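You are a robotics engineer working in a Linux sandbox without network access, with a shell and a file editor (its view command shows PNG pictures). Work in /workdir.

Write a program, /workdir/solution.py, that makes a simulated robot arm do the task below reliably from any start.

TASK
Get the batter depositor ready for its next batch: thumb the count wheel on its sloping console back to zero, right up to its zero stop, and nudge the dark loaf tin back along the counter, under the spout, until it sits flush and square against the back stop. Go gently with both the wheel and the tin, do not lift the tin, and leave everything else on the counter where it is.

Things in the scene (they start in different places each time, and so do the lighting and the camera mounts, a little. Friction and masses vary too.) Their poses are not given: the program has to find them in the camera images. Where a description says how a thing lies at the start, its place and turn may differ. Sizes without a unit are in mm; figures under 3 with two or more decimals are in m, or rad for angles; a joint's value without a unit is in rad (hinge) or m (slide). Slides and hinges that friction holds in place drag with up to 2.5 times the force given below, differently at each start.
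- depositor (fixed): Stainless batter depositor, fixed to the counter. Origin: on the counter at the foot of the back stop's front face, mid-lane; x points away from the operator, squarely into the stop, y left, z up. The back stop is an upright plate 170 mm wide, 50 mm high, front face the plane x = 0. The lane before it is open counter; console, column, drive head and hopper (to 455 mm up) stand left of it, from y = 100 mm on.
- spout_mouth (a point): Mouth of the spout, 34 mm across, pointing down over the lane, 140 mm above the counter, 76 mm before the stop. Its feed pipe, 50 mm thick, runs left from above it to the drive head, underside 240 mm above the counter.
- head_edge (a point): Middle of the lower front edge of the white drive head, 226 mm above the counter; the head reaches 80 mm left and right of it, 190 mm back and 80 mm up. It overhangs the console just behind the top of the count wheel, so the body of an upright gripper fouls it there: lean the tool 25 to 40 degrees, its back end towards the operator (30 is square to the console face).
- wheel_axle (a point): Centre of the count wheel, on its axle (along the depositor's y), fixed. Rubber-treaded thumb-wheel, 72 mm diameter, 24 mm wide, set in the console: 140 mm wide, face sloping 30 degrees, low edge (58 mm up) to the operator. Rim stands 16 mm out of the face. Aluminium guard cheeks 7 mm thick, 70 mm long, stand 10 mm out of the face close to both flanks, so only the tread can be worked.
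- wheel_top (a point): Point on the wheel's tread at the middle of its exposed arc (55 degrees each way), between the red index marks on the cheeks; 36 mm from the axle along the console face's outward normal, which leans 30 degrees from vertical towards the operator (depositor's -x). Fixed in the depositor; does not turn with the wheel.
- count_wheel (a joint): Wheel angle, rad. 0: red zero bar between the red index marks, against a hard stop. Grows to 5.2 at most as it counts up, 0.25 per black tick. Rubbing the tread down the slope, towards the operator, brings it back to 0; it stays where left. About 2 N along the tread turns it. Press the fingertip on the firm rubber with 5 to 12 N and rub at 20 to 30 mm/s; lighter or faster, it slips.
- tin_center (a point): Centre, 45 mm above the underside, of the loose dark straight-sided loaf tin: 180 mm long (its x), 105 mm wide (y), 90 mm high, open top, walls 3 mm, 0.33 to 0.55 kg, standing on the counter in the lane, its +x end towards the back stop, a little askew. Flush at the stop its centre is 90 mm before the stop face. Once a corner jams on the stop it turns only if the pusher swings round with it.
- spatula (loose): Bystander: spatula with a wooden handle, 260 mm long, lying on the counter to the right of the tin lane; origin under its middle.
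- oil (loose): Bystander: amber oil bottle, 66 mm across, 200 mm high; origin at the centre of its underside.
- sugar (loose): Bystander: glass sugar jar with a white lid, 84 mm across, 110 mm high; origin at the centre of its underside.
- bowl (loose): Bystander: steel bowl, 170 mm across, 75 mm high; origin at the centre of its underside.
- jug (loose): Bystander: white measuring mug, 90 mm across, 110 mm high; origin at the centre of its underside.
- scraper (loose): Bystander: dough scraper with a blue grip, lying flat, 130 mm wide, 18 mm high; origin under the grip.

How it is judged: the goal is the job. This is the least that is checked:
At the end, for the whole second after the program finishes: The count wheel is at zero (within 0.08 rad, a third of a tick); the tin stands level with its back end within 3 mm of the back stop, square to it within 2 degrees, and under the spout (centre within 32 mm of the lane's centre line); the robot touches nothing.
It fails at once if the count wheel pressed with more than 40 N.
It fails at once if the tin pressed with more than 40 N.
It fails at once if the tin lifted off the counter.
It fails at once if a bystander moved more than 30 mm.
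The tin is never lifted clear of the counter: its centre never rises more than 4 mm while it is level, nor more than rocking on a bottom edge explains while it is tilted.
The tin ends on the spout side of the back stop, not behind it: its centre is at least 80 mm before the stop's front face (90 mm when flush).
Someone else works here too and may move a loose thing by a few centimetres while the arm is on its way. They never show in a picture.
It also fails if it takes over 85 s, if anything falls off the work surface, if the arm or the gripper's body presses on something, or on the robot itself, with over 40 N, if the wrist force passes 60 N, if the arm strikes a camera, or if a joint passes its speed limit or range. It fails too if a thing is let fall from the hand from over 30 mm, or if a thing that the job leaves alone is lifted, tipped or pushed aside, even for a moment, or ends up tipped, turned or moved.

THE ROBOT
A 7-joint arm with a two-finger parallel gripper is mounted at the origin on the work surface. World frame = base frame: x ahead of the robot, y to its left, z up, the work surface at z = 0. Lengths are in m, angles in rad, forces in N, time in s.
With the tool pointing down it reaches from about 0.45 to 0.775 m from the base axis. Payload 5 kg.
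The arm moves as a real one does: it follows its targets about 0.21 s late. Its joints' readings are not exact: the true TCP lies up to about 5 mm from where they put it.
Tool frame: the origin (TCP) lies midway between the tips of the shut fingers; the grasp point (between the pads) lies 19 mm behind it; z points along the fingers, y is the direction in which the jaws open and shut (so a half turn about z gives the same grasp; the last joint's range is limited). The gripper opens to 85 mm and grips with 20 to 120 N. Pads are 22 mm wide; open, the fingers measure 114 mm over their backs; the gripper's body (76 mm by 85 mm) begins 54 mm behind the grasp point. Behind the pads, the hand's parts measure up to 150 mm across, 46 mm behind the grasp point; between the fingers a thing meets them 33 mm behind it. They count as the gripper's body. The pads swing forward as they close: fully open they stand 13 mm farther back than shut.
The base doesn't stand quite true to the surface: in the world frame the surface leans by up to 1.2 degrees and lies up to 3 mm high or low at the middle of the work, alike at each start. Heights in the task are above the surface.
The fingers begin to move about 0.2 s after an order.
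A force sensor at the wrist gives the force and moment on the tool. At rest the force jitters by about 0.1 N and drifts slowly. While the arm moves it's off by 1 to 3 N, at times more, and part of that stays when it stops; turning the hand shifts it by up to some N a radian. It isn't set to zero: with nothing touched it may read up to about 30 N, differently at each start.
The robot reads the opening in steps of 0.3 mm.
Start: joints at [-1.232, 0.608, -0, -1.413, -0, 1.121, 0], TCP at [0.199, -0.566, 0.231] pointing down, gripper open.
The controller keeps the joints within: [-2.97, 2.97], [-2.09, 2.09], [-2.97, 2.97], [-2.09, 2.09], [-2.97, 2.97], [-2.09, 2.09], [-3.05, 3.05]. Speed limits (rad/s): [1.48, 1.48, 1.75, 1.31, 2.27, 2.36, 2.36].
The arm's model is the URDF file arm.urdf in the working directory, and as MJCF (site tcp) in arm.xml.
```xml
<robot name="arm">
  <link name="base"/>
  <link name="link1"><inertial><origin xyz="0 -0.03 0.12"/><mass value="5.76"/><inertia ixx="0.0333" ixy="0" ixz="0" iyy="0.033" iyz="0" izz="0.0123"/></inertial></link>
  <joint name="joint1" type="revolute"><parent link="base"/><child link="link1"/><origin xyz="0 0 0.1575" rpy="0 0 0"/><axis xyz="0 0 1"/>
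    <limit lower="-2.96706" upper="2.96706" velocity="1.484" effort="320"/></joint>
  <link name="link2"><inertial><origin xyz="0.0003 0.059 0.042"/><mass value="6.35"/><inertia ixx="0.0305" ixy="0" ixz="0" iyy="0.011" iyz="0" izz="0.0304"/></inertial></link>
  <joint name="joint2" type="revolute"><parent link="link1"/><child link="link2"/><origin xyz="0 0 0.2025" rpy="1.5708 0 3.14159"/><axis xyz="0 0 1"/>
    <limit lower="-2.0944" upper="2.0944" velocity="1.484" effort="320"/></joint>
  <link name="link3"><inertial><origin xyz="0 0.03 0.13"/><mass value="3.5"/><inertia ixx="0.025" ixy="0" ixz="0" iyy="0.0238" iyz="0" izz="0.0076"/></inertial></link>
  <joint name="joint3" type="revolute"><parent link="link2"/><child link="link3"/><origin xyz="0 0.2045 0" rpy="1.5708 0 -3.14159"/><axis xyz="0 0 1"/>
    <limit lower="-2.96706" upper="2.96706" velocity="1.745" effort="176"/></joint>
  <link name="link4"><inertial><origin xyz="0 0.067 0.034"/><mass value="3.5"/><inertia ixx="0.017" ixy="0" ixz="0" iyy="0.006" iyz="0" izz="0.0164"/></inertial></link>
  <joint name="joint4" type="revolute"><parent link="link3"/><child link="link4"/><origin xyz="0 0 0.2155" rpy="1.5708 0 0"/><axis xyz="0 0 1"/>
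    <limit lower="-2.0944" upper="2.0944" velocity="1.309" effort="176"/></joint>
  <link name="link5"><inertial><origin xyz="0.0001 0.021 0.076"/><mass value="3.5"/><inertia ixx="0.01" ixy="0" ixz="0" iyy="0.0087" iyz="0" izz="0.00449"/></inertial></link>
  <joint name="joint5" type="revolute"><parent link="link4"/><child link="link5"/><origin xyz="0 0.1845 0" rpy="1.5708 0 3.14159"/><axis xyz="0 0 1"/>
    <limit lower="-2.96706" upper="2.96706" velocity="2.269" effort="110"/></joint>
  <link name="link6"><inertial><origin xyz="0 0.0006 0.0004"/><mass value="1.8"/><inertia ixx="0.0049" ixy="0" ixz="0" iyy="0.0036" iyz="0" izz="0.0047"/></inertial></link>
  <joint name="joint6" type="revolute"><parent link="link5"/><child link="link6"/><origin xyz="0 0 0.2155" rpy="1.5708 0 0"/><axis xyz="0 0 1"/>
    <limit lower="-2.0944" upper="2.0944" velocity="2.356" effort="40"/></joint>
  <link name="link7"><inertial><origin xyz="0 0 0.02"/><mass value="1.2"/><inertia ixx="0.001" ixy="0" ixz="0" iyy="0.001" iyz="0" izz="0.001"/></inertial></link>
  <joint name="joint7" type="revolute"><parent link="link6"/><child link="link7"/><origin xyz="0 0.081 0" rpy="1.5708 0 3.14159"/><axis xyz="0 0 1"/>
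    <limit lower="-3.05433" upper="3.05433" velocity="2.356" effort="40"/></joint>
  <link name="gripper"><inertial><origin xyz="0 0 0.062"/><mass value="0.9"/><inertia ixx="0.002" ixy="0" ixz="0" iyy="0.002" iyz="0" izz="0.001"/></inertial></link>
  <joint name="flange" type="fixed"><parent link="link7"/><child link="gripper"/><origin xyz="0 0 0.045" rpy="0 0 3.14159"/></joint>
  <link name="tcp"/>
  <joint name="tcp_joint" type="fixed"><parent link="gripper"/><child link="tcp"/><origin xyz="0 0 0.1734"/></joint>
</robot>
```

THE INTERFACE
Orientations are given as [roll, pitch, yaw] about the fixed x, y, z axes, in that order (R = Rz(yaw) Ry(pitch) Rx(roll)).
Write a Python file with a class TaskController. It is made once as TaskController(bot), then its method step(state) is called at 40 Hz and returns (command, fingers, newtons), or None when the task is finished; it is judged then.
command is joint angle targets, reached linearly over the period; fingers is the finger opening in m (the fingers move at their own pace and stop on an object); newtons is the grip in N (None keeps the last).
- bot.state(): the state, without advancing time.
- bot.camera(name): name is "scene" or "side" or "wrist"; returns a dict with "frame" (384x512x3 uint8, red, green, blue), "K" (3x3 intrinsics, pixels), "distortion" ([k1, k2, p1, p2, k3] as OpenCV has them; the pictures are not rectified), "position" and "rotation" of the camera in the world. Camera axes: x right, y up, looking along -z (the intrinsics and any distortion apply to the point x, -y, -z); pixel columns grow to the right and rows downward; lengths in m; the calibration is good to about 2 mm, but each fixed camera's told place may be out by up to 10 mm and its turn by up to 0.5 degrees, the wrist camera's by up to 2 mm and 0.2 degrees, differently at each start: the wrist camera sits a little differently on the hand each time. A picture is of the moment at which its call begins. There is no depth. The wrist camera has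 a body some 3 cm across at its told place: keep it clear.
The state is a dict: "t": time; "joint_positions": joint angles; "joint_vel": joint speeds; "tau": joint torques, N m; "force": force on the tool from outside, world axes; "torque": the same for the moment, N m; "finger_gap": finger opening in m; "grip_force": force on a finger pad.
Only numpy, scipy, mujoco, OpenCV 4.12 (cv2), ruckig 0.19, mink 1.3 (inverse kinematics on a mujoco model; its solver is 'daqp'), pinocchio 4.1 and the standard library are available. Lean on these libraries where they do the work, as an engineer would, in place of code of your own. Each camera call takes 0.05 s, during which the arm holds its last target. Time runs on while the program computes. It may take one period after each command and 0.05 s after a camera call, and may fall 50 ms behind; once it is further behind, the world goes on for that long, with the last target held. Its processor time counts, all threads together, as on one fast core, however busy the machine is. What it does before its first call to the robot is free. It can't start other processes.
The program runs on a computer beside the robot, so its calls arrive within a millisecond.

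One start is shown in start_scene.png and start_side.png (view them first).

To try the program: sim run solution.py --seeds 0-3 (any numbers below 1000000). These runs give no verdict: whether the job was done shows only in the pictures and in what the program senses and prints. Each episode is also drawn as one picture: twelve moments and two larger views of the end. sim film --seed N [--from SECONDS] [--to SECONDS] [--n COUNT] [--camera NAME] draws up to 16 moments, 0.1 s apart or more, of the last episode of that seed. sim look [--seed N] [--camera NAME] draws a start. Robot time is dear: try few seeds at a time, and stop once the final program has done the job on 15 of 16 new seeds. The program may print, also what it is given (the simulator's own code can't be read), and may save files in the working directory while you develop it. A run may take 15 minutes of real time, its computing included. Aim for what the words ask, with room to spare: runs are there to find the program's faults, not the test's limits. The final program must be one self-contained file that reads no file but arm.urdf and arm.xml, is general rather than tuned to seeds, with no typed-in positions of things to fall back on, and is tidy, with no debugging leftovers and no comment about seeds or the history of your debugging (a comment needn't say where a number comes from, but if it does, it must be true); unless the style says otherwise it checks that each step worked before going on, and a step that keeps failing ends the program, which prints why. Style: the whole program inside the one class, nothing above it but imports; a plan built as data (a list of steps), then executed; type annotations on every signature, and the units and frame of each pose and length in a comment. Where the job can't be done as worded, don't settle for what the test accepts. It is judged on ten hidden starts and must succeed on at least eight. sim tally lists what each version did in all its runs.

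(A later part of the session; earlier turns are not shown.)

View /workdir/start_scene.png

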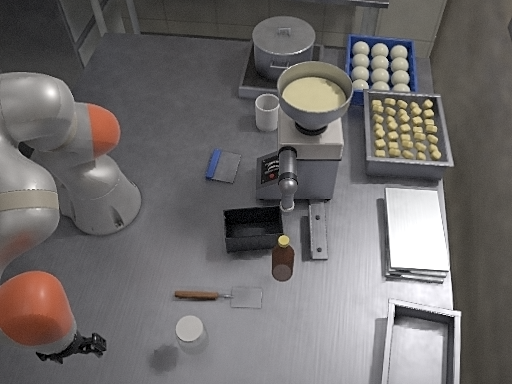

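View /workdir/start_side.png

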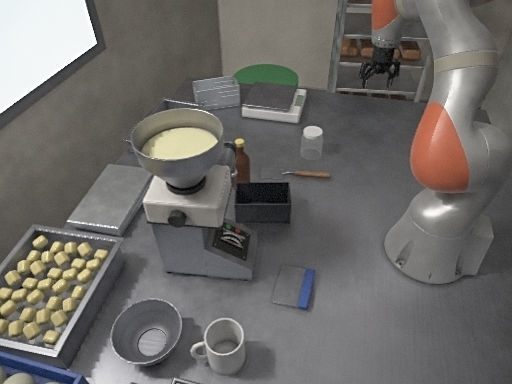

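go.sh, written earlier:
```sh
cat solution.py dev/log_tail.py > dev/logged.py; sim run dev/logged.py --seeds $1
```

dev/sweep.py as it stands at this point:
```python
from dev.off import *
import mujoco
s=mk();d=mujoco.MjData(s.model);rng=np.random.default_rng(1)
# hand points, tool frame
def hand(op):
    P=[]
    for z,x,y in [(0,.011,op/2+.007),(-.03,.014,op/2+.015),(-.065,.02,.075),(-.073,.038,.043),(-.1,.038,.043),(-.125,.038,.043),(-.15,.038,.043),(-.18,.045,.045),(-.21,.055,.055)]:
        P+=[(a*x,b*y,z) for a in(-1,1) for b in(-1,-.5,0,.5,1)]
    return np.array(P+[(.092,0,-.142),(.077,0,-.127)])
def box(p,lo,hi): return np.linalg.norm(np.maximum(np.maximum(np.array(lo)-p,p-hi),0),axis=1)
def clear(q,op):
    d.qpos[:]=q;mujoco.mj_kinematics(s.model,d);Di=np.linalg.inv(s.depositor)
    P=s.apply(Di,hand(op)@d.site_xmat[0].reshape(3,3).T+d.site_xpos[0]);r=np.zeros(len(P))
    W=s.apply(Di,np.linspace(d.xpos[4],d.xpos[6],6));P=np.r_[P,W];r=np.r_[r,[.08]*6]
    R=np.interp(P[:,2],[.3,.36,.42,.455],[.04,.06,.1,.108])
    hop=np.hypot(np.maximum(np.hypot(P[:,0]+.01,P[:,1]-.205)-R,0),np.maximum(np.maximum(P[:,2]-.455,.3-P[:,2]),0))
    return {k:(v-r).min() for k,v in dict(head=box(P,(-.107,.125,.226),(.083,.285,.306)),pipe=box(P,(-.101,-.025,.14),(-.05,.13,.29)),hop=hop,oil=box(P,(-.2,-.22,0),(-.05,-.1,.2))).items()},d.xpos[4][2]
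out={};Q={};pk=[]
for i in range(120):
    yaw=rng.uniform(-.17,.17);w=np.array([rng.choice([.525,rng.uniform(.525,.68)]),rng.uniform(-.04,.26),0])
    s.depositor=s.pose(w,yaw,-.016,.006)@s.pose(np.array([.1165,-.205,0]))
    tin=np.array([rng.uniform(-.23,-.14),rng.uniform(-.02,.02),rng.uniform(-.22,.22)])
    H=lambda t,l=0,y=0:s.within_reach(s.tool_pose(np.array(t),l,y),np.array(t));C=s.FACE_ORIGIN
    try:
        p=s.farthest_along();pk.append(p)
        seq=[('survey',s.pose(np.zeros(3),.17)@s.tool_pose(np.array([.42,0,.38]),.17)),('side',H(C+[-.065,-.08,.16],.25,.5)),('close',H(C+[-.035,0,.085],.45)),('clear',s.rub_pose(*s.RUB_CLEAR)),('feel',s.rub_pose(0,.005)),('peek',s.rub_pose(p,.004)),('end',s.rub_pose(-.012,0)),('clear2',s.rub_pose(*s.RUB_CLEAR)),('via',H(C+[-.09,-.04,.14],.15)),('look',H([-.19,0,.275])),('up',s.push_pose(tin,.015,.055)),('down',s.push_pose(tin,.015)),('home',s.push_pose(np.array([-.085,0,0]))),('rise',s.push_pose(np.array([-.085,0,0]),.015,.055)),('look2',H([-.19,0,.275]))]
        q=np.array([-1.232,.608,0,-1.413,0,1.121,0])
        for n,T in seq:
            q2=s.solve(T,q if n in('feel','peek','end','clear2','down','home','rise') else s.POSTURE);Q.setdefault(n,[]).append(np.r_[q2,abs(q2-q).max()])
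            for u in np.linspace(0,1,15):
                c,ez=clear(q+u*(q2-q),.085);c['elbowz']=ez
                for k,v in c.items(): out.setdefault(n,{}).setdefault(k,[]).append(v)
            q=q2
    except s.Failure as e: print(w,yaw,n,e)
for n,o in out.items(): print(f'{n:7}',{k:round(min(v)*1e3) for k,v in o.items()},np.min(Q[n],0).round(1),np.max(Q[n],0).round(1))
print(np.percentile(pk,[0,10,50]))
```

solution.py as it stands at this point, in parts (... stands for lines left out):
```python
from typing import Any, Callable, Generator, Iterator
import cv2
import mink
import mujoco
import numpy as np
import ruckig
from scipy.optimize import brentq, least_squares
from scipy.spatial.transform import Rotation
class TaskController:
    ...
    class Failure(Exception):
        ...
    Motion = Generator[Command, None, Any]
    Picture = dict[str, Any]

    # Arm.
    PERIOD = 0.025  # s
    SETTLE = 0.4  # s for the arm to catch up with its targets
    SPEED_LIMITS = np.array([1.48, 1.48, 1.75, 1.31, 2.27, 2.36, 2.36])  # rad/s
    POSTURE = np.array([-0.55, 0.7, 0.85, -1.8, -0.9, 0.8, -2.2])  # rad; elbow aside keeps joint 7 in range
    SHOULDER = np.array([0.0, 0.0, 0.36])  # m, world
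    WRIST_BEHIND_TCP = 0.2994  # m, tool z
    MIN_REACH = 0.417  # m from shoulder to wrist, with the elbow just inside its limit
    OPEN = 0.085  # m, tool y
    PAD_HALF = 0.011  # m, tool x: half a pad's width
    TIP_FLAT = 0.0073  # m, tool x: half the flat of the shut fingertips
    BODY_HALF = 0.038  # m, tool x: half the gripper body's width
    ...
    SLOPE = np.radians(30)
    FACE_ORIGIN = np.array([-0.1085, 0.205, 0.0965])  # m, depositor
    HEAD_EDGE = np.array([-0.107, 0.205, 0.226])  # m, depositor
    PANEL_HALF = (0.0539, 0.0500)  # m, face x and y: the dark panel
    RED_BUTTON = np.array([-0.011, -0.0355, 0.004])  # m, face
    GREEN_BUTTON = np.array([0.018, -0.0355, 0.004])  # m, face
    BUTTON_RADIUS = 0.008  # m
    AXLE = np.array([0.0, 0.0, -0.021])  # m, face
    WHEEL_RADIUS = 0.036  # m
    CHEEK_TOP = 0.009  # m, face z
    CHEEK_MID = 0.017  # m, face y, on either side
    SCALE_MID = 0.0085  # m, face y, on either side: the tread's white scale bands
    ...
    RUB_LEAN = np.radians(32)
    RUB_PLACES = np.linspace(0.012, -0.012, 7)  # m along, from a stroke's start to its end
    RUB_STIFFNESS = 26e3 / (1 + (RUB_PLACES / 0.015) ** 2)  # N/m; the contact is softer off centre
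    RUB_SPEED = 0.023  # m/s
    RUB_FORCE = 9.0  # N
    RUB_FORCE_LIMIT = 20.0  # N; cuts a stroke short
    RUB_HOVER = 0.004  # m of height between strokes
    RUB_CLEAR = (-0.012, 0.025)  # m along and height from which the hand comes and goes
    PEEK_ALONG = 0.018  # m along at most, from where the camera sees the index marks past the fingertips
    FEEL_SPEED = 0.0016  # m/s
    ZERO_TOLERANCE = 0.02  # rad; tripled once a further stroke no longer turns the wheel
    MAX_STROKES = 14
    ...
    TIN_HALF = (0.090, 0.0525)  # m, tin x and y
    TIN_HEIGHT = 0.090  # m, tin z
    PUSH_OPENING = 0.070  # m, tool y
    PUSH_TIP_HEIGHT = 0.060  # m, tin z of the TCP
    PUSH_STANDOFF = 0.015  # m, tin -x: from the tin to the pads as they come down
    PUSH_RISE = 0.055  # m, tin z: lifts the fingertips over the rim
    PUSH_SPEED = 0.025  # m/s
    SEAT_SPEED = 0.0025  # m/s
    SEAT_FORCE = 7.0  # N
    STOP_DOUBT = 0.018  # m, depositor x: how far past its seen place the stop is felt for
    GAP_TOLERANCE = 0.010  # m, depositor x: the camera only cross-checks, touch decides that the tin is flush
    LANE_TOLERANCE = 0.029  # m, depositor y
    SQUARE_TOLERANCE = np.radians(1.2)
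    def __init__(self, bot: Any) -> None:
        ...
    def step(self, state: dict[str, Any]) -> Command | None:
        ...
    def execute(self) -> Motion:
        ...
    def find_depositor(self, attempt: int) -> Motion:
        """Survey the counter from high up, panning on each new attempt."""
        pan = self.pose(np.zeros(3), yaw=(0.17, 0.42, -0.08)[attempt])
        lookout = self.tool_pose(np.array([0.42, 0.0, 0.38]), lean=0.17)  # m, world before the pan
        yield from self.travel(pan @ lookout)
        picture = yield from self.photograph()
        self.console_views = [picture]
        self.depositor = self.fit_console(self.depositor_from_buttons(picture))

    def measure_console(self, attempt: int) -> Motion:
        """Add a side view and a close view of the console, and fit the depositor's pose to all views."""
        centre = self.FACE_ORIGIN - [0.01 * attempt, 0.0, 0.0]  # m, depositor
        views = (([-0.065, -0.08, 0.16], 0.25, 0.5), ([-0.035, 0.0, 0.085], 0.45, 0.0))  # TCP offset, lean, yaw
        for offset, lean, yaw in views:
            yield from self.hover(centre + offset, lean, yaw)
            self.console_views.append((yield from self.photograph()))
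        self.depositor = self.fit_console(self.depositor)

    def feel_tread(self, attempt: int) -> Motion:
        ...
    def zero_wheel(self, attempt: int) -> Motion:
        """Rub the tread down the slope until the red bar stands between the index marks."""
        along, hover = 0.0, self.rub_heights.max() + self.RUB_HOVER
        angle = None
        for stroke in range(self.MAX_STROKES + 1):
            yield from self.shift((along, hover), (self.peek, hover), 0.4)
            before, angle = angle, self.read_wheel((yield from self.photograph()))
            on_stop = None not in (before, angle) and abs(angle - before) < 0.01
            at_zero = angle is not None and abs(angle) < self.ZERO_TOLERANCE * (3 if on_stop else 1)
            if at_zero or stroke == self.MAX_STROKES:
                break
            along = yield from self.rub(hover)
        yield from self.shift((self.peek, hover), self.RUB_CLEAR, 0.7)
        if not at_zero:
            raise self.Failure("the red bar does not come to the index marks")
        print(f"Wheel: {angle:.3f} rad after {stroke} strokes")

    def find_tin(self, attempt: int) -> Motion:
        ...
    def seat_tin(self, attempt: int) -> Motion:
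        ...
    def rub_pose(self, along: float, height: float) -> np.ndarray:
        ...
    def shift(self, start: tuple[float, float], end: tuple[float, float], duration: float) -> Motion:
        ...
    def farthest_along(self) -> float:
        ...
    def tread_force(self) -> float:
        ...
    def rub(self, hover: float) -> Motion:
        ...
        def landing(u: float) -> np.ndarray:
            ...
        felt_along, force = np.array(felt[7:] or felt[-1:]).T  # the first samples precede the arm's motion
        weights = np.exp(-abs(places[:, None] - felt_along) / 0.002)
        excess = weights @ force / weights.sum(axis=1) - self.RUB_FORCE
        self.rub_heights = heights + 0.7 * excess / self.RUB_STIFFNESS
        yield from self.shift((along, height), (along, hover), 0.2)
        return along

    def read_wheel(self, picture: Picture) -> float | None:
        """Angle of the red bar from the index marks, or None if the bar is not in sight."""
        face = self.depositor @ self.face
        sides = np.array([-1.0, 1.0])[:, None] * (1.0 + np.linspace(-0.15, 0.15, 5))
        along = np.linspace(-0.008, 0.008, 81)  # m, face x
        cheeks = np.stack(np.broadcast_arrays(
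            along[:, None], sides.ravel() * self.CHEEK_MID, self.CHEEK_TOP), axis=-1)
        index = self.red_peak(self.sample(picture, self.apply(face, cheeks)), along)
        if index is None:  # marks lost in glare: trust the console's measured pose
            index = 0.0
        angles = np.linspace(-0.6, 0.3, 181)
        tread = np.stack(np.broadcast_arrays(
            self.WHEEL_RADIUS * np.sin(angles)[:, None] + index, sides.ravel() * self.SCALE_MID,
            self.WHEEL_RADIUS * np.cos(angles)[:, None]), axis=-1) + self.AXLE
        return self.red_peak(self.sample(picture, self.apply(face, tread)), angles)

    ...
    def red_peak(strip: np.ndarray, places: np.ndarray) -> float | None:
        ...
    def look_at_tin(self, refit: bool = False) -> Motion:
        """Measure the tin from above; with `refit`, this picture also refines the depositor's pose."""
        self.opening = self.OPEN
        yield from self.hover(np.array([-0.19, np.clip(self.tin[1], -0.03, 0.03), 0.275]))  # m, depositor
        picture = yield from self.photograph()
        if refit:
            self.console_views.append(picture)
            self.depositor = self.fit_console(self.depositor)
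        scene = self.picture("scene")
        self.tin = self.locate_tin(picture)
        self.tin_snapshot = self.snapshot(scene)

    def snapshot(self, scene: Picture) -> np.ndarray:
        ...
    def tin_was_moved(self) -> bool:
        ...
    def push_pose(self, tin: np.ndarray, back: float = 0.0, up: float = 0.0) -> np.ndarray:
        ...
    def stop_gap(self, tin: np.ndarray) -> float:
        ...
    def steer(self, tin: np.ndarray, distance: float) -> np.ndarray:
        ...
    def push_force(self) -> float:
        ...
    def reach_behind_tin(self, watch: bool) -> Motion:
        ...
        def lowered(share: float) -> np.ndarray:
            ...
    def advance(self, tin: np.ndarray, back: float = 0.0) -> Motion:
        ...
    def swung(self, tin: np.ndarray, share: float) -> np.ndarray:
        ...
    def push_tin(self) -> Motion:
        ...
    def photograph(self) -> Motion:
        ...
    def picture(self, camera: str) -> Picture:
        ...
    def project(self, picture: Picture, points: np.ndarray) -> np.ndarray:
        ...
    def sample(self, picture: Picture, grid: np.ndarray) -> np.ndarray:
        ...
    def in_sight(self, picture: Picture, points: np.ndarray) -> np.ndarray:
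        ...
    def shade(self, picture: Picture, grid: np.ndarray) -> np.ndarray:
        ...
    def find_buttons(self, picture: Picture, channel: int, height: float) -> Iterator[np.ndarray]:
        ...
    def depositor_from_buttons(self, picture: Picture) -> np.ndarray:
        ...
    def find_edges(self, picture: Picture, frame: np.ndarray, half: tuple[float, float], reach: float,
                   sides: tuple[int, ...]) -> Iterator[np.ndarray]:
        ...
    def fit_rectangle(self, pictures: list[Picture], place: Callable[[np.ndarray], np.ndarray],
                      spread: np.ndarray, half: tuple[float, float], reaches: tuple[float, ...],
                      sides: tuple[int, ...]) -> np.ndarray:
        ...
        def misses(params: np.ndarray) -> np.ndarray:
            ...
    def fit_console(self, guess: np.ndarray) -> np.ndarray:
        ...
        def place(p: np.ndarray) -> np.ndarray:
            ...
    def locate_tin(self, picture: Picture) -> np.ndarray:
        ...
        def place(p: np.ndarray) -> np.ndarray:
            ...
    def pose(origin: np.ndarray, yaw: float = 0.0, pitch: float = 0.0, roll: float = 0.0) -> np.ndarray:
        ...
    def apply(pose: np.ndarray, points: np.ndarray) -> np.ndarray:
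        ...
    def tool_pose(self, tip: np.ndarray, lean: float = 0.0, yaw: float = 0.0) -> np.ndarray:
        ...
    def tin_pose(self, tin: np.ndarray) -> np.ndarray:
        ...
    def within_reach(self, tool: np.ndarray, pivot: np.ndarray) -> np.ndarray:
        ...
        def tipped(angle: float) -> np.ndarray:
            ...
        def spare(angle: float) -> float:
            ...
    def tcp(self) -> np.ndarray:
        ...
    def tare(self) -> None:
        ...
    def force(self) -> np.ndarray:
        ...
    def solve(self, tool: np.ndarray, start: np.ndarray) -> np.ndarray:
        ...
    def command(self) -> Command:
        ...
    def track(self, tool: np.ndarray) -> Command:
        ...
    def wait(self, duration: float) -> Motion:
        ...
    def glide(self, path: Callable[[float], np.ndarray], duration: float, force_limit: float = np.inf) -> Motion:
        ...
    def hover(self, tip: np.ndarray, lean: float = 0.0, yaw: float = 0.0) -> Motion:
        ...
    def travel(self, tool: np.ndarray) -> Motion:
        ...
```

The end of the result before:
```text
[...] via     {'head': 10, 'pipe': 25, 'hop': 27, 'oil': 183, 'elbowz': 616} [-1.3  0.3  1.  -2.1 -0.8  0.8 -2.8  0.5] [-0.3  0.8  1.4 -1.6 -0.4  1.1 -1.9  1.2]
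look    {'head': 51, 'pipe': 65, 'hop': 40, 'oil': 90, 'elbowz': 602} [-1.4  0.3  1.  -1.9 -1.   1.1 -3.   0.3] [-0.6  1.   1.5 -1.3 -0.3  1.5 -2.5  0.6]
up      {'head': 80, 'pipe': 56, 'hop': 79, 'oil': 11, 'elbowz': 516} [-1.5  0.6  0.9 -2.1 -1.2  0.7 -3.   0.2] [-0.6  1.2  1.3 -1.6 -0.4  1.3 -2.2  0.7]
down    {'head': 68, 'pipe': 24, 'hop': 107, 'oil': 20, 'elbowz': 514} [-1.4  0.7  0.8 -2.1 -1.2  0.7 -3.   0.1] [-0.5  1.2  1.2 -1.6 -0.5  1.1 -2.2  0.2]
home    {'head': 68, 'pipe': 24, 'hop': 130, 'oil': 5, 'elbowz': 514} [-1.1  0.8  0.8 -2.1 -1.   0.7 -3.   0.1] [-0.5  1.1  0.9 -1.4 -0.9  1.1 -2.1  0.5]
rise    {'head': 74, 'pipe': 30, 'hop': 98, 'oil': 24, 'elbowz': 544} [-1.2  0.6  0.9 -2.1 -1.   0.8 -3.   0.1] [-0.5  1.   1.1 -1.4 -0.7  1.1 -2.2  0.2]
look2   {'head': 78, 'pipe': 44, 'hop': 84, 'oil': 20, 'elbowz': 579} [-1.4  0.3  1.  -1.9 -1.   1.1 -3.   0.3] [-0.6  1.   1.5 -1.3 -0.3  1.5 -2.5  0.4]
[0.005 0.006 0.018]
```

```bash
cd /workdir; python - <<'E'
s=open('solution.py').read()
def rep(a,b):
    global s
    assert a in s,a
    s=s.replace(a,b)
rep("(([-0.065, -0.08, 0.16], 0.25, 0.5), ([-0.035, 0.0, 0.085], 0.45, 0.0))","(([-0.06, -0.11, 0.17], 0.25, 0.1), ([-0.045, 0.0, 0.085], 0.45, 0.0))")
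i=s.index("        pan = self.pose(np.zeros(3), yaw=(0.17");j=s.index("        picture = yield",i)
s=s[:i]+'''        lookout = self.tool_pose(np.array([0.42, 0.0, 0.38]), lean=0.17)  # m, world before panning
        pans = ([-0.9, 0.17], [0.42], [-0.08])[attempt]  # rad about the base; the hand rises before it swings in
        for pan in pans:
            yield from self.travel(self.pose(np.zeros(3), pan) @ lookout)
'''+s[j:]
rep('''            on_stop = None not in (before, angle) and abs(angle - before) < 0.01
            at_zero = angle is not None and abs(angle) < self.ZERO_TOLERANCE * (3 if on_stop else 1)
''','''            at_zero = self.is_zeroed(before, angle)
''')
rep('''    def read_wheel(''','''    def is_zeroed(self, before: float | None, angle: float | None) -> bool:
        """Whether the wheel is on its stop, by its readings before and after the last stroke."""
        if angle is None:
            return False
        if before is not None and abs(angle - before) < 0.01:  # it turns no further
            return abs(angle) < 3 * self.ZERO_TOLERANCE
        whole_bar_in_sight = self.peek > 0.014
        return whole_bar_in_sight and abs(angle) < self.ZERO_TOLERANCE

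    def read_wheel(''')
open('solution.py','w').write(s)
s=open('dev/sweep.py').read()
s=s.replace("seq=[","seq=[('lift',s.pose(np.zeros(3),-.9)@s.tool_pose(np.array([.42,0,.38]),.17)),").replace("[-.065,-.08,.16],.25,.5","[-.06,-.11,.17],.25,.1").replace("[-.035,0,.085]","[-.045,0,.085]")
open('dev/sweep.py','w').write(s)
s=open('dev/log_tail.py').read()
s=s.replace("print(n,D","print('peek',s.peek,n,D")
open('dev/log_tail.py','w').write(s)
E
python -m dev.sweep
```

```text
[ 0.6651 -0.0107  0.    ] 0.1379836120907398 up a pose is out of the arm's reach
lift    {'head': 253, 'pipe': 161, 'hop': 266, 'oil': 58, 'elbowz': 591} [-2.   1.   2.1 -1.9 -1.   1.7 -2.2  2.2] [-2.   1.   2.1 -1.9 -1.   1.7 -2.2  2.2]
survey  {'head': 115, 'pipe': 113, 'hop': 69, 'oil': 181, 'elbowz': 591} [-1.1  0.7  1.9 -1.9 -0.8  1.5 -2.4  0.9] [-1.1  0.7  1.9 -1.9 -0.8  1.5 -2.4  0.9]
side    {'head': 42, 'pipe': 48, 'hop': 36, 'oil': 154, 'elbowz': 622} [-1.5  0.2  1.1 -2.1 -0.9  0.8 -3.   0.5] [-0.5  0.9  1.5 -1.5 -0.4  1.1 -2.2  0.9]
close   {'head': 25, 'pipe': 31, 'hop': 33, 'oil': 158, 'elbowz': 622} [-1.   0.5  0.8 -2.1 -1.3  0.4 -2.7  0.4] [-0.1  0.8  1.1 -1.7 -0.8  0.9 -1.4  1. ]
clear   {'head': 11, 'pipe': 29, 'hop': 30, 'oil': 222, 'elbowz': 616} [-0.9  0.6  0.7 -2.1 -1.8  0.3 -2.6  0.2] [-0.1  0.9  1.1 -1.8 -1.   1.1 -1.1  0.8]
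feel    {'head': 6, 'pipe': 16, 'hop': 34, 'oil': 229, 'elbowz': 603} [-0.8  0.6  0.7 -2.1 -1.9  0.3 -2.4  0. ] [-0.1  1.   1.1 -1.7 -1.1  1.1 -1.1  0.4]
peek    {'head': 3, 'pipe': 10, 'hop': 45, 'oil': 230, 'elbowz': 603} [-0.8  0.6  0.7 -2.1 -1.8  0.3 -2.4  0. ] [-0.1  0.9  1.  -1.7 -1.2  1.  -1.2  0.2]
end     {'head': 3, 'pipe': 10, 'hop': 46, 'oil': 229, 'elbowz': 594} [-0.8  0.6  0.7 -2.1 -1.9  0.3 -2.5  0. ] [-0.1  1.   1.1 -1.8 -1.1  1.1 -1.1  0.2]
clear2  {'head': 13, 'pipe': 22, 'hop': 34, 'oil': 229, 'elbowz': 594} [-0.9  0.6  0.7 -2.1 -1.8  0.3 -2.6  0.1] [-0.1  0.9  1.1 -1.8 -1.   1.1 -1.1  0.4]
via     {'head': 10, 'pipe': 25, 'hop': 27, 'oil': 178, 'elbowz': 616} [-1.3  0.3  1.  -2.1 -0.8  0.8 -2.9  0.5] [-0.3  0.8  1.4 -1.6 -0.4  1.1 -1.9  1.2]
look    {'head': 50, 'pipe': 57, 'hop': 37, 'oil': 90, 'elbowz': 503} [-1.4  0.3  1.  -1.9 -1.3  1.1 -3.   0.3] [-0.6  1.2  1.6 -1.2 -0.3  1.7 -2.5  0.7]
up      {'head': 80, 'pipe': 56, 'hop': 79, 'oil': 11, 'elbowz': 516} [-1.5  0.6  0.9 -2.1 -1.2  0.7 -3.   0.2] [-0.6  1.2  1.3 -1.6 -0.4  1.3 -2.2  0.7]
down    {'head': 68, 'pipe': 24, 'hop': 107, 'oil': 20, 'elbowz': 514} [-1.4  0.7  0.8 -2.1 -1.2  0.7 -3.   0.1] [-0.5  1.2  1.2 -1.6 -0.5  1.1 -2.2  0.2]
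home    {'head': 68, 'pipe': 24, 'hop': 130, 'oil': 5, 'elbowz': 514} [-1.1  0.8  0.8 -2.1 -1.1  0.7 -3.   0.1] [-0.5  1.2  1.  -1.3 -0.9  1.1 -2.1  0.5]
rise    {'head': 74, 'pipe': 30, 'hop': 98, 'oil': 24, 'elbowz': 529} [-1.2  0.6  0.9 -2.1 -1.1  0.8 -3.   0.1] [-0.5  1.1  1.2 -1.4 -0.7  1.2 -2.2  0.2]
look2   {'head': 78, 'pipe': 44, 'hop': 84, 'oil': 20, 'elbowz': 558} [-1.4  0.3  1.  -1.9 -1.   1.1 -3.   0.3] [-0.6  1.   1.6 -1.2 -0.3  1.6 -2.5  0.4]
[0.005 0.006 0.018]
```

```bash
cd /workdir; cat > dev/t7.py <<'E'
from dev.off import *
s=mk()
for x in (.64,.70,.76):
 for y in (-.24,-.18,-.1):
  row=[]
  for yaw in (0,6,12,16,20,24):
    s.depositor=s.pose(np.array([x,y,0]),np.radians(yaw/2));t=np.array([-.18,0,np.radians(yaw/2)])
    try: q=s.solve(s.push_pose(t,.015,.055),s.POSTURE);q=s.solve(s.push_pose(t,.015),q);row.append(f'{q[2]:.1f}/{q[6]:.2f}')
    except s.Failure: row.append('FAIL')
    try: s.solve(s.within_reach(s.tool_pose(np.array([-.19,0,.275])),np.zeros(3)),s.POSTURE)
    except s.Failure: row[-1]+='L'
  print(x,y,row)
q=np.array([-1.232,.608,0,-1.413,0,1.121,0]);q2=s.solve(s.pose(np.zeros(3),-.9)@s.tool_pose(np.array([.42,0,.38]),.17),s.POSTURE)
for u in np.linspace(0,1,6): s.state=dict(joint_positions=q+u*(q2-q));print(s.tcp()[:3,3],s.tcp()[:3,2])
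E
python -m dev.t7; sh dev/go.sh 102;sh dev/go.sh 230; python -m dev.sm $(ls -t data/run*|head -2)
```

View /workdir/z.png

```text
0.64 -0.24 ['0.8/-2.98', '1.0/-3.04', '1.3/-3.04', 'FAIL', 'FAIL', 'FAIL']
0.64 -0.18 ['0.8/-2.85', '0.9/-2.97', '1.0/-3.04', '1.2/-3.04', 'FAIL', 'FAIL']
0.64 -0.1 ['0.9/-2.68', '0.9/-2.79', '0.9/-2.90', '0.9/-2.98', '1.0/-3.04', '1.1/-3.04']
0.7 -0.24 ['0.9/-2.96', '1.0/-3.04', '1.3/-3.04', 'FAIL', 'FAIL', 'FAILL']
0.7 -0.18 ['0.8/-2.81', '0.9/-2.95', '1.0/-3.04', '1.2/-3.04', 'FAIL', 'FAIL']
0.7 -0.1 ['0.8/-2.61', '0.9/-2.75', '0.9/-2.89', '0.9/-2.99', '1.0/-3.04', '1.2/-3.04']
0.76 -0.24 ['0.9/-2.95', '1.0/-3.04', '1.4/-3.04', 'FAIL', 'FAILL', 'FAILL']
0.76 -0.18 ['0.9/-2.82', '0.9/-2.96', '1.0/-3.04', '1.2/-3.04', 'FAIL', 'FAIL']
0.76 -0.1 ['0.9/-2.64', '0.9/-2.78', '0.9/-2.92', '0.9/-3.01', '1.1/-3.04', '1.3/-3.04']
[ 0.1994 -0.5658  0.2313] [-0.0001  0.0004 -1.    ]
[ 0.2399 -0.4603  0.1836] [-0.055   0.2284 -0.972 ]
[ 0.2654 -0.3781  0.1882] [-0.1146  0.3234 -0.9393]
[ 0.2778 -0.3311  0.2282] [-0.1296  0.2823 -0.9505]
[ 0.278  -0.3184  0.2929] [-0.0563  0.1226 -0.9909]
[ 0.2611 -0.329   0.38  ] [ 0.1051 -0.1325 -0.9856]
seed 102: ran (50.85 s, 0.42 s of it while the program computed)
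  peaks (forces smoothed over 0.04 s; joint_speed as a share of its limit): {'wrist_N': 11.66, 'joint_speed': 0.65}
  printed:
    t=26.1 wheel 0.236
    t=29.1 wheel 0.000
    Wheel: 0.000 rad after 5 strokes
    t=32.3 tin [-166.22   -0.29    1.75]
    moved False 0.0 0.0 0.09
    moved False 0.0 0.0 0.09
    t=49.2 tin [-89.85  -0.25   0.24]
    Tin: felt against the stop; seen with gap -0.1 mm, off centre -0.3 mm, skew 0.24 deg
    Done: the wheel is at zero and the tin is against the stop.
    peek 0.018 data/run_635_-142_18898.pkl [ 0.6349 -0.1416 -0.003 ] [ 0.28 -0.09 -4.23]
seed 102 drawn, picture: /workdir/pics/film_22_102.png
1 run
seed 230: ran (39.54 s, 0.62 s of it while the program computed)
  peaks (forces smoothed over 0.04 s; joint_speed as a share of its limit): {'wrist_N': 12.88, 'joint_speed': 0.65}
  printed:
    t=32.6 wheel -0.001
    Wheel: -0.001 rad after 6 strokes
    t=36.0 tin [-181.73   10.29    9.31]
    seat the tin, attempt 1: a pose is out of the arm's reach
    t=37.1 tin [-181.67   10.52    9.31]
    seat the tin, attempt 2: a pose is out of the arm's reach
    t=37.9 tin [-181.65   10.47    9.28]
    seat the tin, attempt 3: a pose is out of the arm's reach
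    Stopped: could not seat the tin.
    peek 0.016999999999999998 data/run_675_-221_18927.pkl [ 0.6747 -0.2207 -0.0038] [ 0.64 -0.02  8.83]
seed 230 drawn, picture: /workdir/pics/film_23_230.png
1 run
data/run_675_-221_18927.pkl rubN [ 3.8  6.7  8.7 10.2] feel 12.8 -1.4 chg since t0 0.0
data/run_635_-142_18898.pkl rubN [ 5.9  7.3  8.5 10.1] feel 10.7 0.3 seat [-9.1 -0.   9. ] x 4.9 cop 11.0 chg since t0 0.0
```

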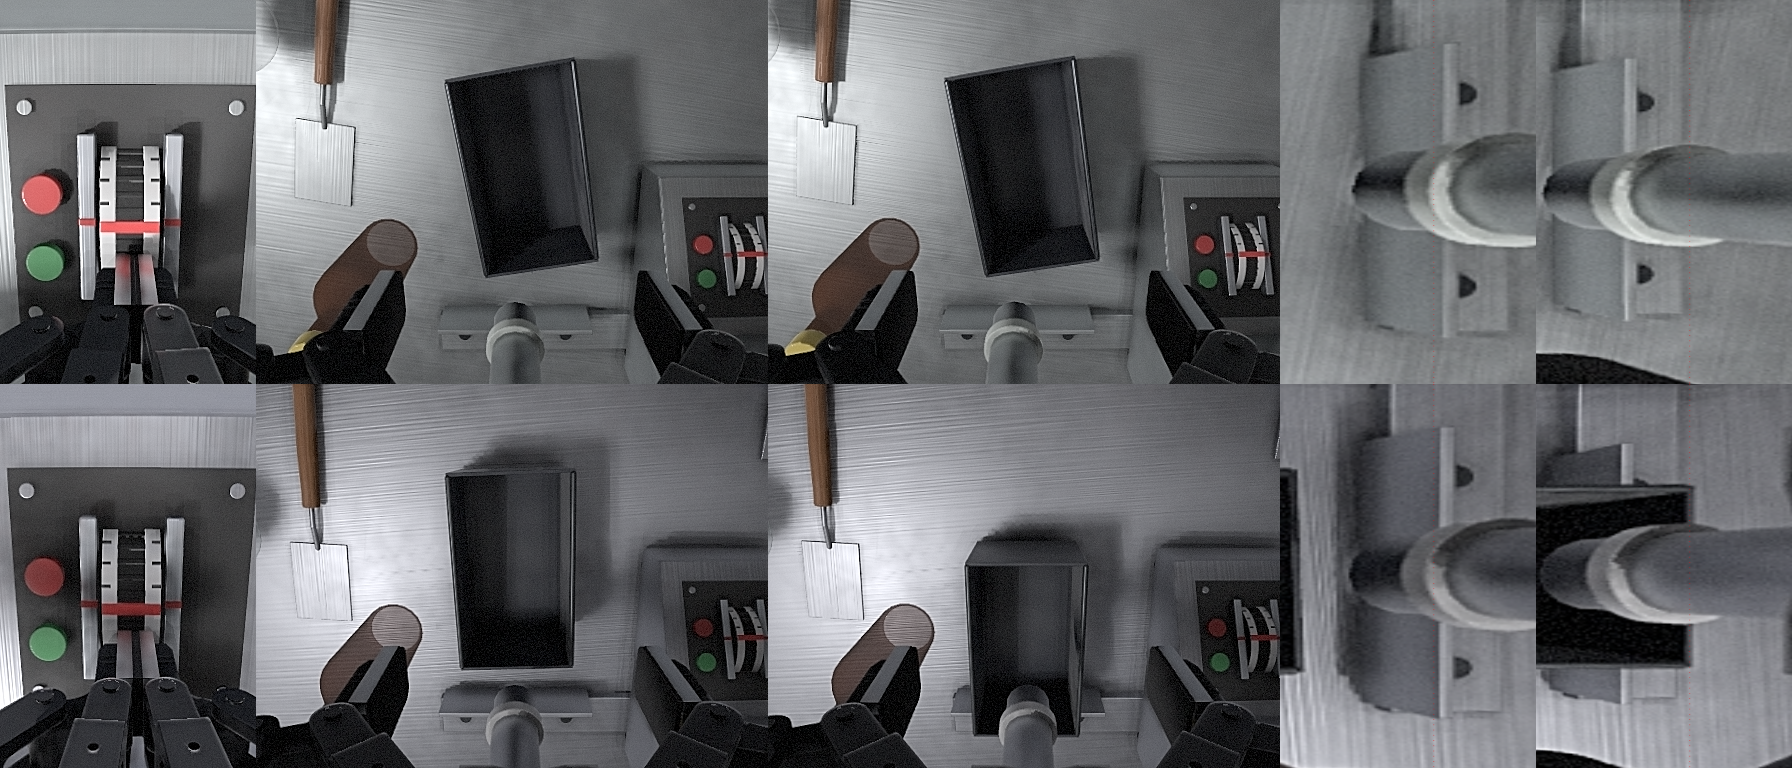

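```bash
cd /workdir; python - <<'E'
s=open('dev/sweep.py').read()
s=s.replace("out={};Q={};pk=[]","""out={};Q={};pk=[]
import sys
if len(sys.argv)>1: s.POSTURE=np.array(eval(sys.argv[1]));s.elbow_task.set_target(s.POSTURE)""")
s=s.replace("""    s.depositor=s.pose(w,yaw,-.016,.006)@s.pose(np.array([.1165,-.205,0]))""","""    s.depositor=s.pose(np.array([rng.uniform(.63,.76),rng.uniform(-.24,.09),0]),yaw,-.016,.006);w=s.apply(s.depositor,np.array([-.1165,.205,0]))
    if np.hypot(*w[:2])<.53: continue""").replace("range(120)","range(200)").replace("c['elbowz']=ez","c['elbowz']=ez;c['tcpz']=d.site_xpos[0][2]")
open('dev/sweep.py','w').write(s)
E
python -m dev.sweep "[0.55,0.7,-0.85,-1.8,0.9,0.8,2.2]"; python -m dev.sweep "[0.9,0.8,-1.1,-1.8,1.1,0.9,2.2]"
```

```text
[ 0.5656  0.1139 -0.0006] -0.03974619658459952 feel a pose is out of the arm's reach
lift    {'head': 328, 'pipe': 256, 'hop': 290, 'oil': 177, 'elbowz': 705, 'tcpz': 218} [ 0.5  0.6 -1.9 -1.9  0.7  1.4  2.5  2.5] [ 0.5  0.6 -1.9 -1.9  0.7  1.4  2.5  2.5]
survey  {'head': 120, 'pipe': 133, 'hop': 73, 'oil': 183, 'elbowz': 649, 'tcpz': 380} [ 1.4  0.8 -2.  -1.9  0.9  1.5  2.3  1. ] [ 1.4  0.8 -2.  -1.9  0.9  1.5  2.3  1. ]
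side    {'head': 53, 'pipe': 52, 'hop': 52, 'oil': 112, 'elbowz': 649, 'tcpz': 255} [ 0.3  0.2 -1.4 -2.   0.3  0.7  2.   0.6] [ 1.4  0.7 -0.9 -1.6  0.8  1.   3.   1.1]
close   {'head': 25, 'pipe': 29, 'hop': 40, 'oil': 158, 'elbowz': 480, 'tcpz': 180} [ 0.5  0.5 -1.5 -2.1  0.7  0.4  1.8  0.3] [ 1.5  1.3 -0.8 -1.6  1.3  1.   3.   0.6]
clear   {'head': 14, 'pipe': 30, 'hop': 37, 'oil': 228, 'elbowz': 480, 'tcpz': 122} [ 0.5  0.6 -1.3 -2.1  1.   0.   1.5  0.2] [ 1.4  1.2 -0.4 -1.7  1.8  0.7  3.   0.8]
feel    {'head': 9, 'pipe': 18, 'hop': 42, 'oil': 227, 'elbowz': 508, 'tcpz': 109} [ 0.5  0.6 -1.2 -2.1  1.1 -0.1  1.4  0.1] [ 1.4  1.2 -0.2 -1.6  1.9  0.8  3.   0.5]
peek    {'head': 3, 'pipe': 10, 'hop': 54, 'oil': 229, 'elbowz': 501, 'tcpz': 112} [ 0.5  0.6 -1.2 -2.1  1.1 -0.   1.4  0. ] [ 1.3  1.2 -0.3 -1.6  1.8  0.7  3.   0.3]
end     {'head': 3, 'pipe': 10, 'hop': 54, 'oil': 226, 'elbowz': 501, 'tcpz': 101} [ 0.5  0.6 -1.2 -2.1  1.  -0.1  1.4  0. ] [ 1.4  1.2 -0.2 -1.6  1.9  0.8  3.   0.4]
clear2  {'head': 16, 'pipe': 25, 'hop': 42, 'oil': 226, 'elbowz': 510, 'tcpz': 100} [ 0.5  0.6 -1.3 -2.1  1.   0.   1.5  0. ] [ 1.4  1.2 -0.4 -1.7  1.8  0.7  3.   0.5]
via     {'head': 13, 'pipe': 30, 'hop': 33, 'oil': 213, 'elbowz': 510, 'tcpz': 122} [ 0.5  0.3 -1.5 -2.1  0.4  0.8  2.2  0.4] [ 1.5  1.1 -1.  -1.5  1.1  1.3  3.   1.2]
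look    {'head': 51, 'pipe': 64, 'hop': 41, 'oil': 90, 'elbowz': 559, 'tcpz': 234} [ 0.1  0.4 -1.3 -1.9  0.4  1.1  2.1  0.3] [ 1.1  0.8 -1.  -1.4  0.7  1.4  2.9  0.6]
up      {'head': 78, 'pipe': 61, 'hop': 83, 'oil': 10, 'elbowz': 633, 'tcpz': 109} [-0.1  0.6 -1.1 -2.1  0.5  0.7  1.5  0.2] [ 1.1  0.9 -0.8 -1.7  0.9  1.2  3.   0.6]
down    {'head': 83, 'pipe': 43, 'hop': 97, 'oil': 22, 'elbowz': 604, 'tcpz': 54} [-0.1  0.7 -0.9 -2.1  0.6  0.7  1.5  0.1] [ 1.   1.  -0.7 -1.7  1.   1.1  2.9  0.2]
home    {'head': 72, 'pipe': 30, 'hop': 50, 'oil': 3, 'elbowz': 566, 'tcpz': 51} [ 0.1  0.8 -0.9 -2.   0.9  0.7  1.9  0.1] [ 0.8  1.1 -0.8 -1.5  1.   1.   2.8  0.5]
rise    {'head': 74, 'pipe': 30, 'hop': 50, 'oil': 25, 'elbowz': 566, 'tcpz': 57} [ 0.1  0.7 -1.  -2.   0.8  0.8  1.9  0.1] [ 0.9  1.  -0.9 -1.5  0.9  1.1  2.8  0.1]
look2   {'head': 74, 'pipe': 46, 'hop': 70, 'oil': 25, 'elbowz': 602, 'tcpz': 112} [ 0.1  0.4 -1.3 -1.9  0.4  1.1  2.1  0.3] [ 1.1  0.8 -1.  -1.4  0.7  1.4  2.9  0.4]
[0.01  0.018 0.018]
lift    {'head': 328, 'pipe': 256, 'hop': 287, 'oil': 177, 'elbowz': 703, 'tcpz': 217} [ 0.5  0.6 -1.9 -1.9  0.7  1.4  2.5  2.5] [ 0.5  0.6 -1.9 -1.9  0.7  1.4  2.5  2.5]
survey  {'head': 120, 'pipe': 133, 'hop': 73, 'oil': 183, 'elbowz': 643, 'tcpz': 380} [ 1.4  0.8 -2.  -1.9  0.9  1.5  2.3  0.9] [ 1.4  0.8 -2.  -1.9  0.9  1.5  2.3  0.9]
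side    {'head': 54, 'pipe': 52, 'hop': 52, 'oil': 139, 'elbowz': 627, 'tcpz': 264} [ 0.5  0.5 -1.6 -2.   0.8  1.   1.8  0.4] [ 1.5  0.9 -1.2 -1.6  1.   1.2  2.8  1. ]
close   {'head': 26, 'pipe': 30, 'hop': 40, 'oil': 158, 'elbowz': 480, 'tcpz': 180} [ 0.7  0.6 -1.5 -2.1  1.   0.5  1.7  0.2] [ 1.6  1.3 -1.1 -1.6  1.4  1.   3.   0.5]
clear   {'head': 14, 'pipe': 30, 'hop': 37, 'oil': 228, 'elbowz': 480, 'tcpz': 122} [ 0.7  0.7 -1.3 -2.1  1.2  0.2  1.5  0.2] [ 1.5  1.2 -0.8 -1.7  1.9  0.9  3.   0.6]
feel    {'head': 9, 'pipe': 18, 'hop': 42, 'oil': 230, 'elbowz': 507, 'tcpz': 112} [ 0.7  0.7 -1.2 -2.1  1.2  0.2  1.4  0.1] [ 1.4  1.2 -0.8 -1.6  1.9  1.   3.   0.3]
peek    {'head': 3, 'pipe': 10, 'hop': 54, 'oil': 230, 'elbowz': 500, 'tcpz': 112} [ 0.7  0.7 -1.2 -2.1  1.2  0.2  1.5  0. ] [ 1.4  1.2 -0.8 -1.6  1.9  1.   3.   0.2]
end     {'head': 3, 'pipe': 10, 'hop': 54, 'oil': 230, 'elbowz': 500, 'tcpz': 101} [ 0.7  0.8 -1.2 -2.1  1.2  0.2  1.4  0. ] [ 1.4  1.2 -0.8 -1.6  1.9  1.   3.   0.2]
clear2  {'head': 16, 'pipe': 25, 'hop': 42, 'oil': 230, 'elbowz': 510, 'tcpz': 101} [ 0.7  0.7 -1.3 -2.1  1.2  0.2  1.5  0. ] [ 1.5  1.2 -0.8 -1.7  1.9  0.9  3.   0.3]
via     {'head': 14, 'pipe': 30, 'hop': 31, 'oil': 211, 'elbowz': 510, 'tcpz': 122} [ 0.7  0.6 -1.6 -2.1  0.8  1.   2.1  0.4] [ 1.6  1.1 -1.3 -1.5  1.1  1.3  3.   1. ]
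look    {'head': 51, 'pipe': 65, 'hop': 40, 'oil': 90, 'elbowz': 559, 'tcpz': 234} [ 0.2  0.7 -1.6 -1.9  0.7  1.3  2.   0.3] [ 1.2  0.9 -1.2 -1.4  0.9  1.4  2.8  0.5]
up      {'head': 78, 'pipe': 61, 'hop': 83, 'oil': 10, 'elbowz': 589, 'tcpz': 109} [ 0.   0.8 -1.3 -2.1  0.7  0.9  1.4  0.2] [ 1.2  1.  -1.  -1.7  1.1  1.4  2.9  0.6]
down    {'head': 83, 'pipe': 43, 'hop': 82, 'oil': 22, 'elbowz': 557, 'tcpz': 54} [ 0.   0.9 -1.1 -2.1  0.8  0.8  1.3  0.1] [ 1.1  1.1 -1.  -1.7  1.2  1.3  2.8  0.2]
home    {'head': 64, 'pipe': 30, 'hop': 39, 'oil': 3, 'elbowz': 521, 'tcpz': 51} [ 0.2  1.  -1.1 -2.   1.1  0.9  1.8  0.1] [ 0.9  1.2 -1.  -1.5  1.2  1.1  2.7  0.5]
rise    {'head': 64, 'pipe': 30, 'hop': 39, 'oil': 25, 'elbowz': 521, 'tcpz': 57} [ 0.2  0.8 -1.2 -2.   1.   1.   1.8  0.1] [ 1.   1.1 -1.1 -1.5  1.1  1.2  2.7  0.1]
look2   {'head': 75, 'pipe': 46, 'hop': 52, 'oil': 25, 'elbowz': 558, 'tcpz': 112} [ 0.2  0.7 -1.6 -1.9  0.7  1.3  2.   0.3] [ 1.2  0.9 -1.2 -1.4  0.9  1.4  2.8  0.4]
[0.01  0.018 0.018]
```

```bash
cd /workdir; sed -i 's/np.array(\[-0.55, 0.7, 0.85, -1.8, -0.9, 0.8, -2.2\])/np.array([0.9, 0.8, -1.1, -1.8, 1.1, 0.9, 2.2])/' solution.py
cat > dev/t8.py <<'E'
from dev.off import *
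s=mk()
for x in (.66,.72,.78):
 for y in (0,.06,.12):
  row=[]
  for yaw in (-13,-10,-5):
    s.depositor=s.pose(np.array([x,y,0]),np.radians(yaw));H=lambda t,l=0,y=0:s.within_reach(s.tool_pose(np.array(t),l,y),np.array(t));C=s.FACE_ORIGIN;t=np.array([-.2,0,-.22])
    bad='';e=0
    for n,T in dict(s=H(C+[-.06,-.11,.17],.25,.1),c=H(C+[-.045,0,.085],.45),r=s.rub_pose(*s.RUB_CLEAR),p=s.rub_pose(.018,.004),v=H(C+[-.09,-.04,.14],.15),l=H([-.19,0,.275]),u=s.push_pose(t,.015,.055)).items():
        try: s.solve(T,s.POSTURE);e=max(e,np.linalg.norm(s.tcp_task.compute_error(s.solver)))
        except s.Failure: bad+=n
    row.append(f'{bad or "ok"} {e*1e3:.1f}')
  print(x,y,row)
E
python -m dev.t8;  sh dev/go.sh 230; sh dev/go.sh 200; python -m dev.sm $(ls -t data/run*|head -2)
```

View /workdir/z.png

```text
0.66 0 ['ok 0.1', 'ok 0.1', 'ok 0.1']
0.66 0.06 ['crp 0.3', 'ok 1.0', 'ok 0.1']
0.66 0.12 ['crpv 2.2', 'crpv 0.1', 'c 1.1']
0.72 0 ['ok 0.2', 'ok 0.1', 'ok 0.1']
0.72 0.06 ['crpv 0.1', 'crp 0.1', 'ok 0.1']
0.72 0.12 ['crpvu 0.1', 'crpv 0.1', 'crp 0.1']
0.78 0 ['cp 1.1', 'ok 0.1', 'ok 0.1']
0.78 0.06 ['crpv 0.1', 'crpv 0.1', 'ok 0.1']
0.78 0.12 ['crpvu 0.2', 'crpv 0.2', 'crpv 0.1']
seed 230: ran (55.73 s, 0.53 s of it while the program computed)
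  peaks (forces smoothed over 0.04 s; joint_speed as a share of its limit): {'wrist_N': 11.7, 'joint_speed': 0.65}
  printed:
    measure the console, attempt 1: the edges in the picture do not fit
    t=34.7 wheel 0.004
    Wheel: 0.004 rad after 6 strokes
    t=38.0 tin [-183.19    8.79    9.14]
    moved False 0.0 0.001 0.53
    moved False 0.0 0.001 0.52
    t=54.0 tin [-9.226e+01  3.230e+00  6.000e-02]
    Tin: felt against the stop; seen with gap 2.3 mm, off centre 3.2 mm, skew 0.06 deg
    Done: the wheel is at zero and the tin is against the stop.
    peek 0.014999999999999996 data/run_682_-218_19032.pkl [ 0.6818 -0.2185 -0.0012] [ 1.08 -1.86  8.85]
seed 230 drawn, picture: /workdir/pics/film_24_230.png
1 run
seed 200: ran (47.13 s, 0.62 s of it while the program computed)
  peaks (forces smoothed over 0.04 s; joint_speed as a share of its limit): {'wrist_N': 10.94, 'joint_speed': 0.65}
  printed:
    t=22.4 wheel 0.004
    Wheel: 0.004 rad after 3 strokes
    t=25.7 tin [-173.05    0.97   -2.75]
    moved True 0.026 0.121 0.91
    seat the tin, attempt 1: the tin has been moved
    t=29.2 tin [-173.06    0.94   -2.76]
    t=45.5 tin [-9.15e+01 -6.00e-02  1.60e-01]
    Tin: felt against the stop; seen with gap 1.5 mm, off centre -0.1 mm, skew 0.16 deg
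    Done: the wheel is at zero and the tin is against the stop.
    peek 0.018 data/run_713_7_19075.pkl [7.13e-01 7.40e-03 4.00e-04] [ 1.   -0.19 -6.05]
seed 200 drawn, picture: /workdir/pics/film_25_200.png
1 run
data/run_713_7_19075.pkl rubN [ 3.7  5.7  8.2 11.3] feel 10.1 0.7 seat [-9.   0.5  7.3] x 2.7 cop -14.0 chg since t0 0.0
data/run_682_-218_19032.pkl rubN [ 2.5  6.3  8.5 11.7] feel 10.5 0.2 seat [-8.7  2.1  3.3] x 0.6 cop -4.0 chg since t0 0.0
```

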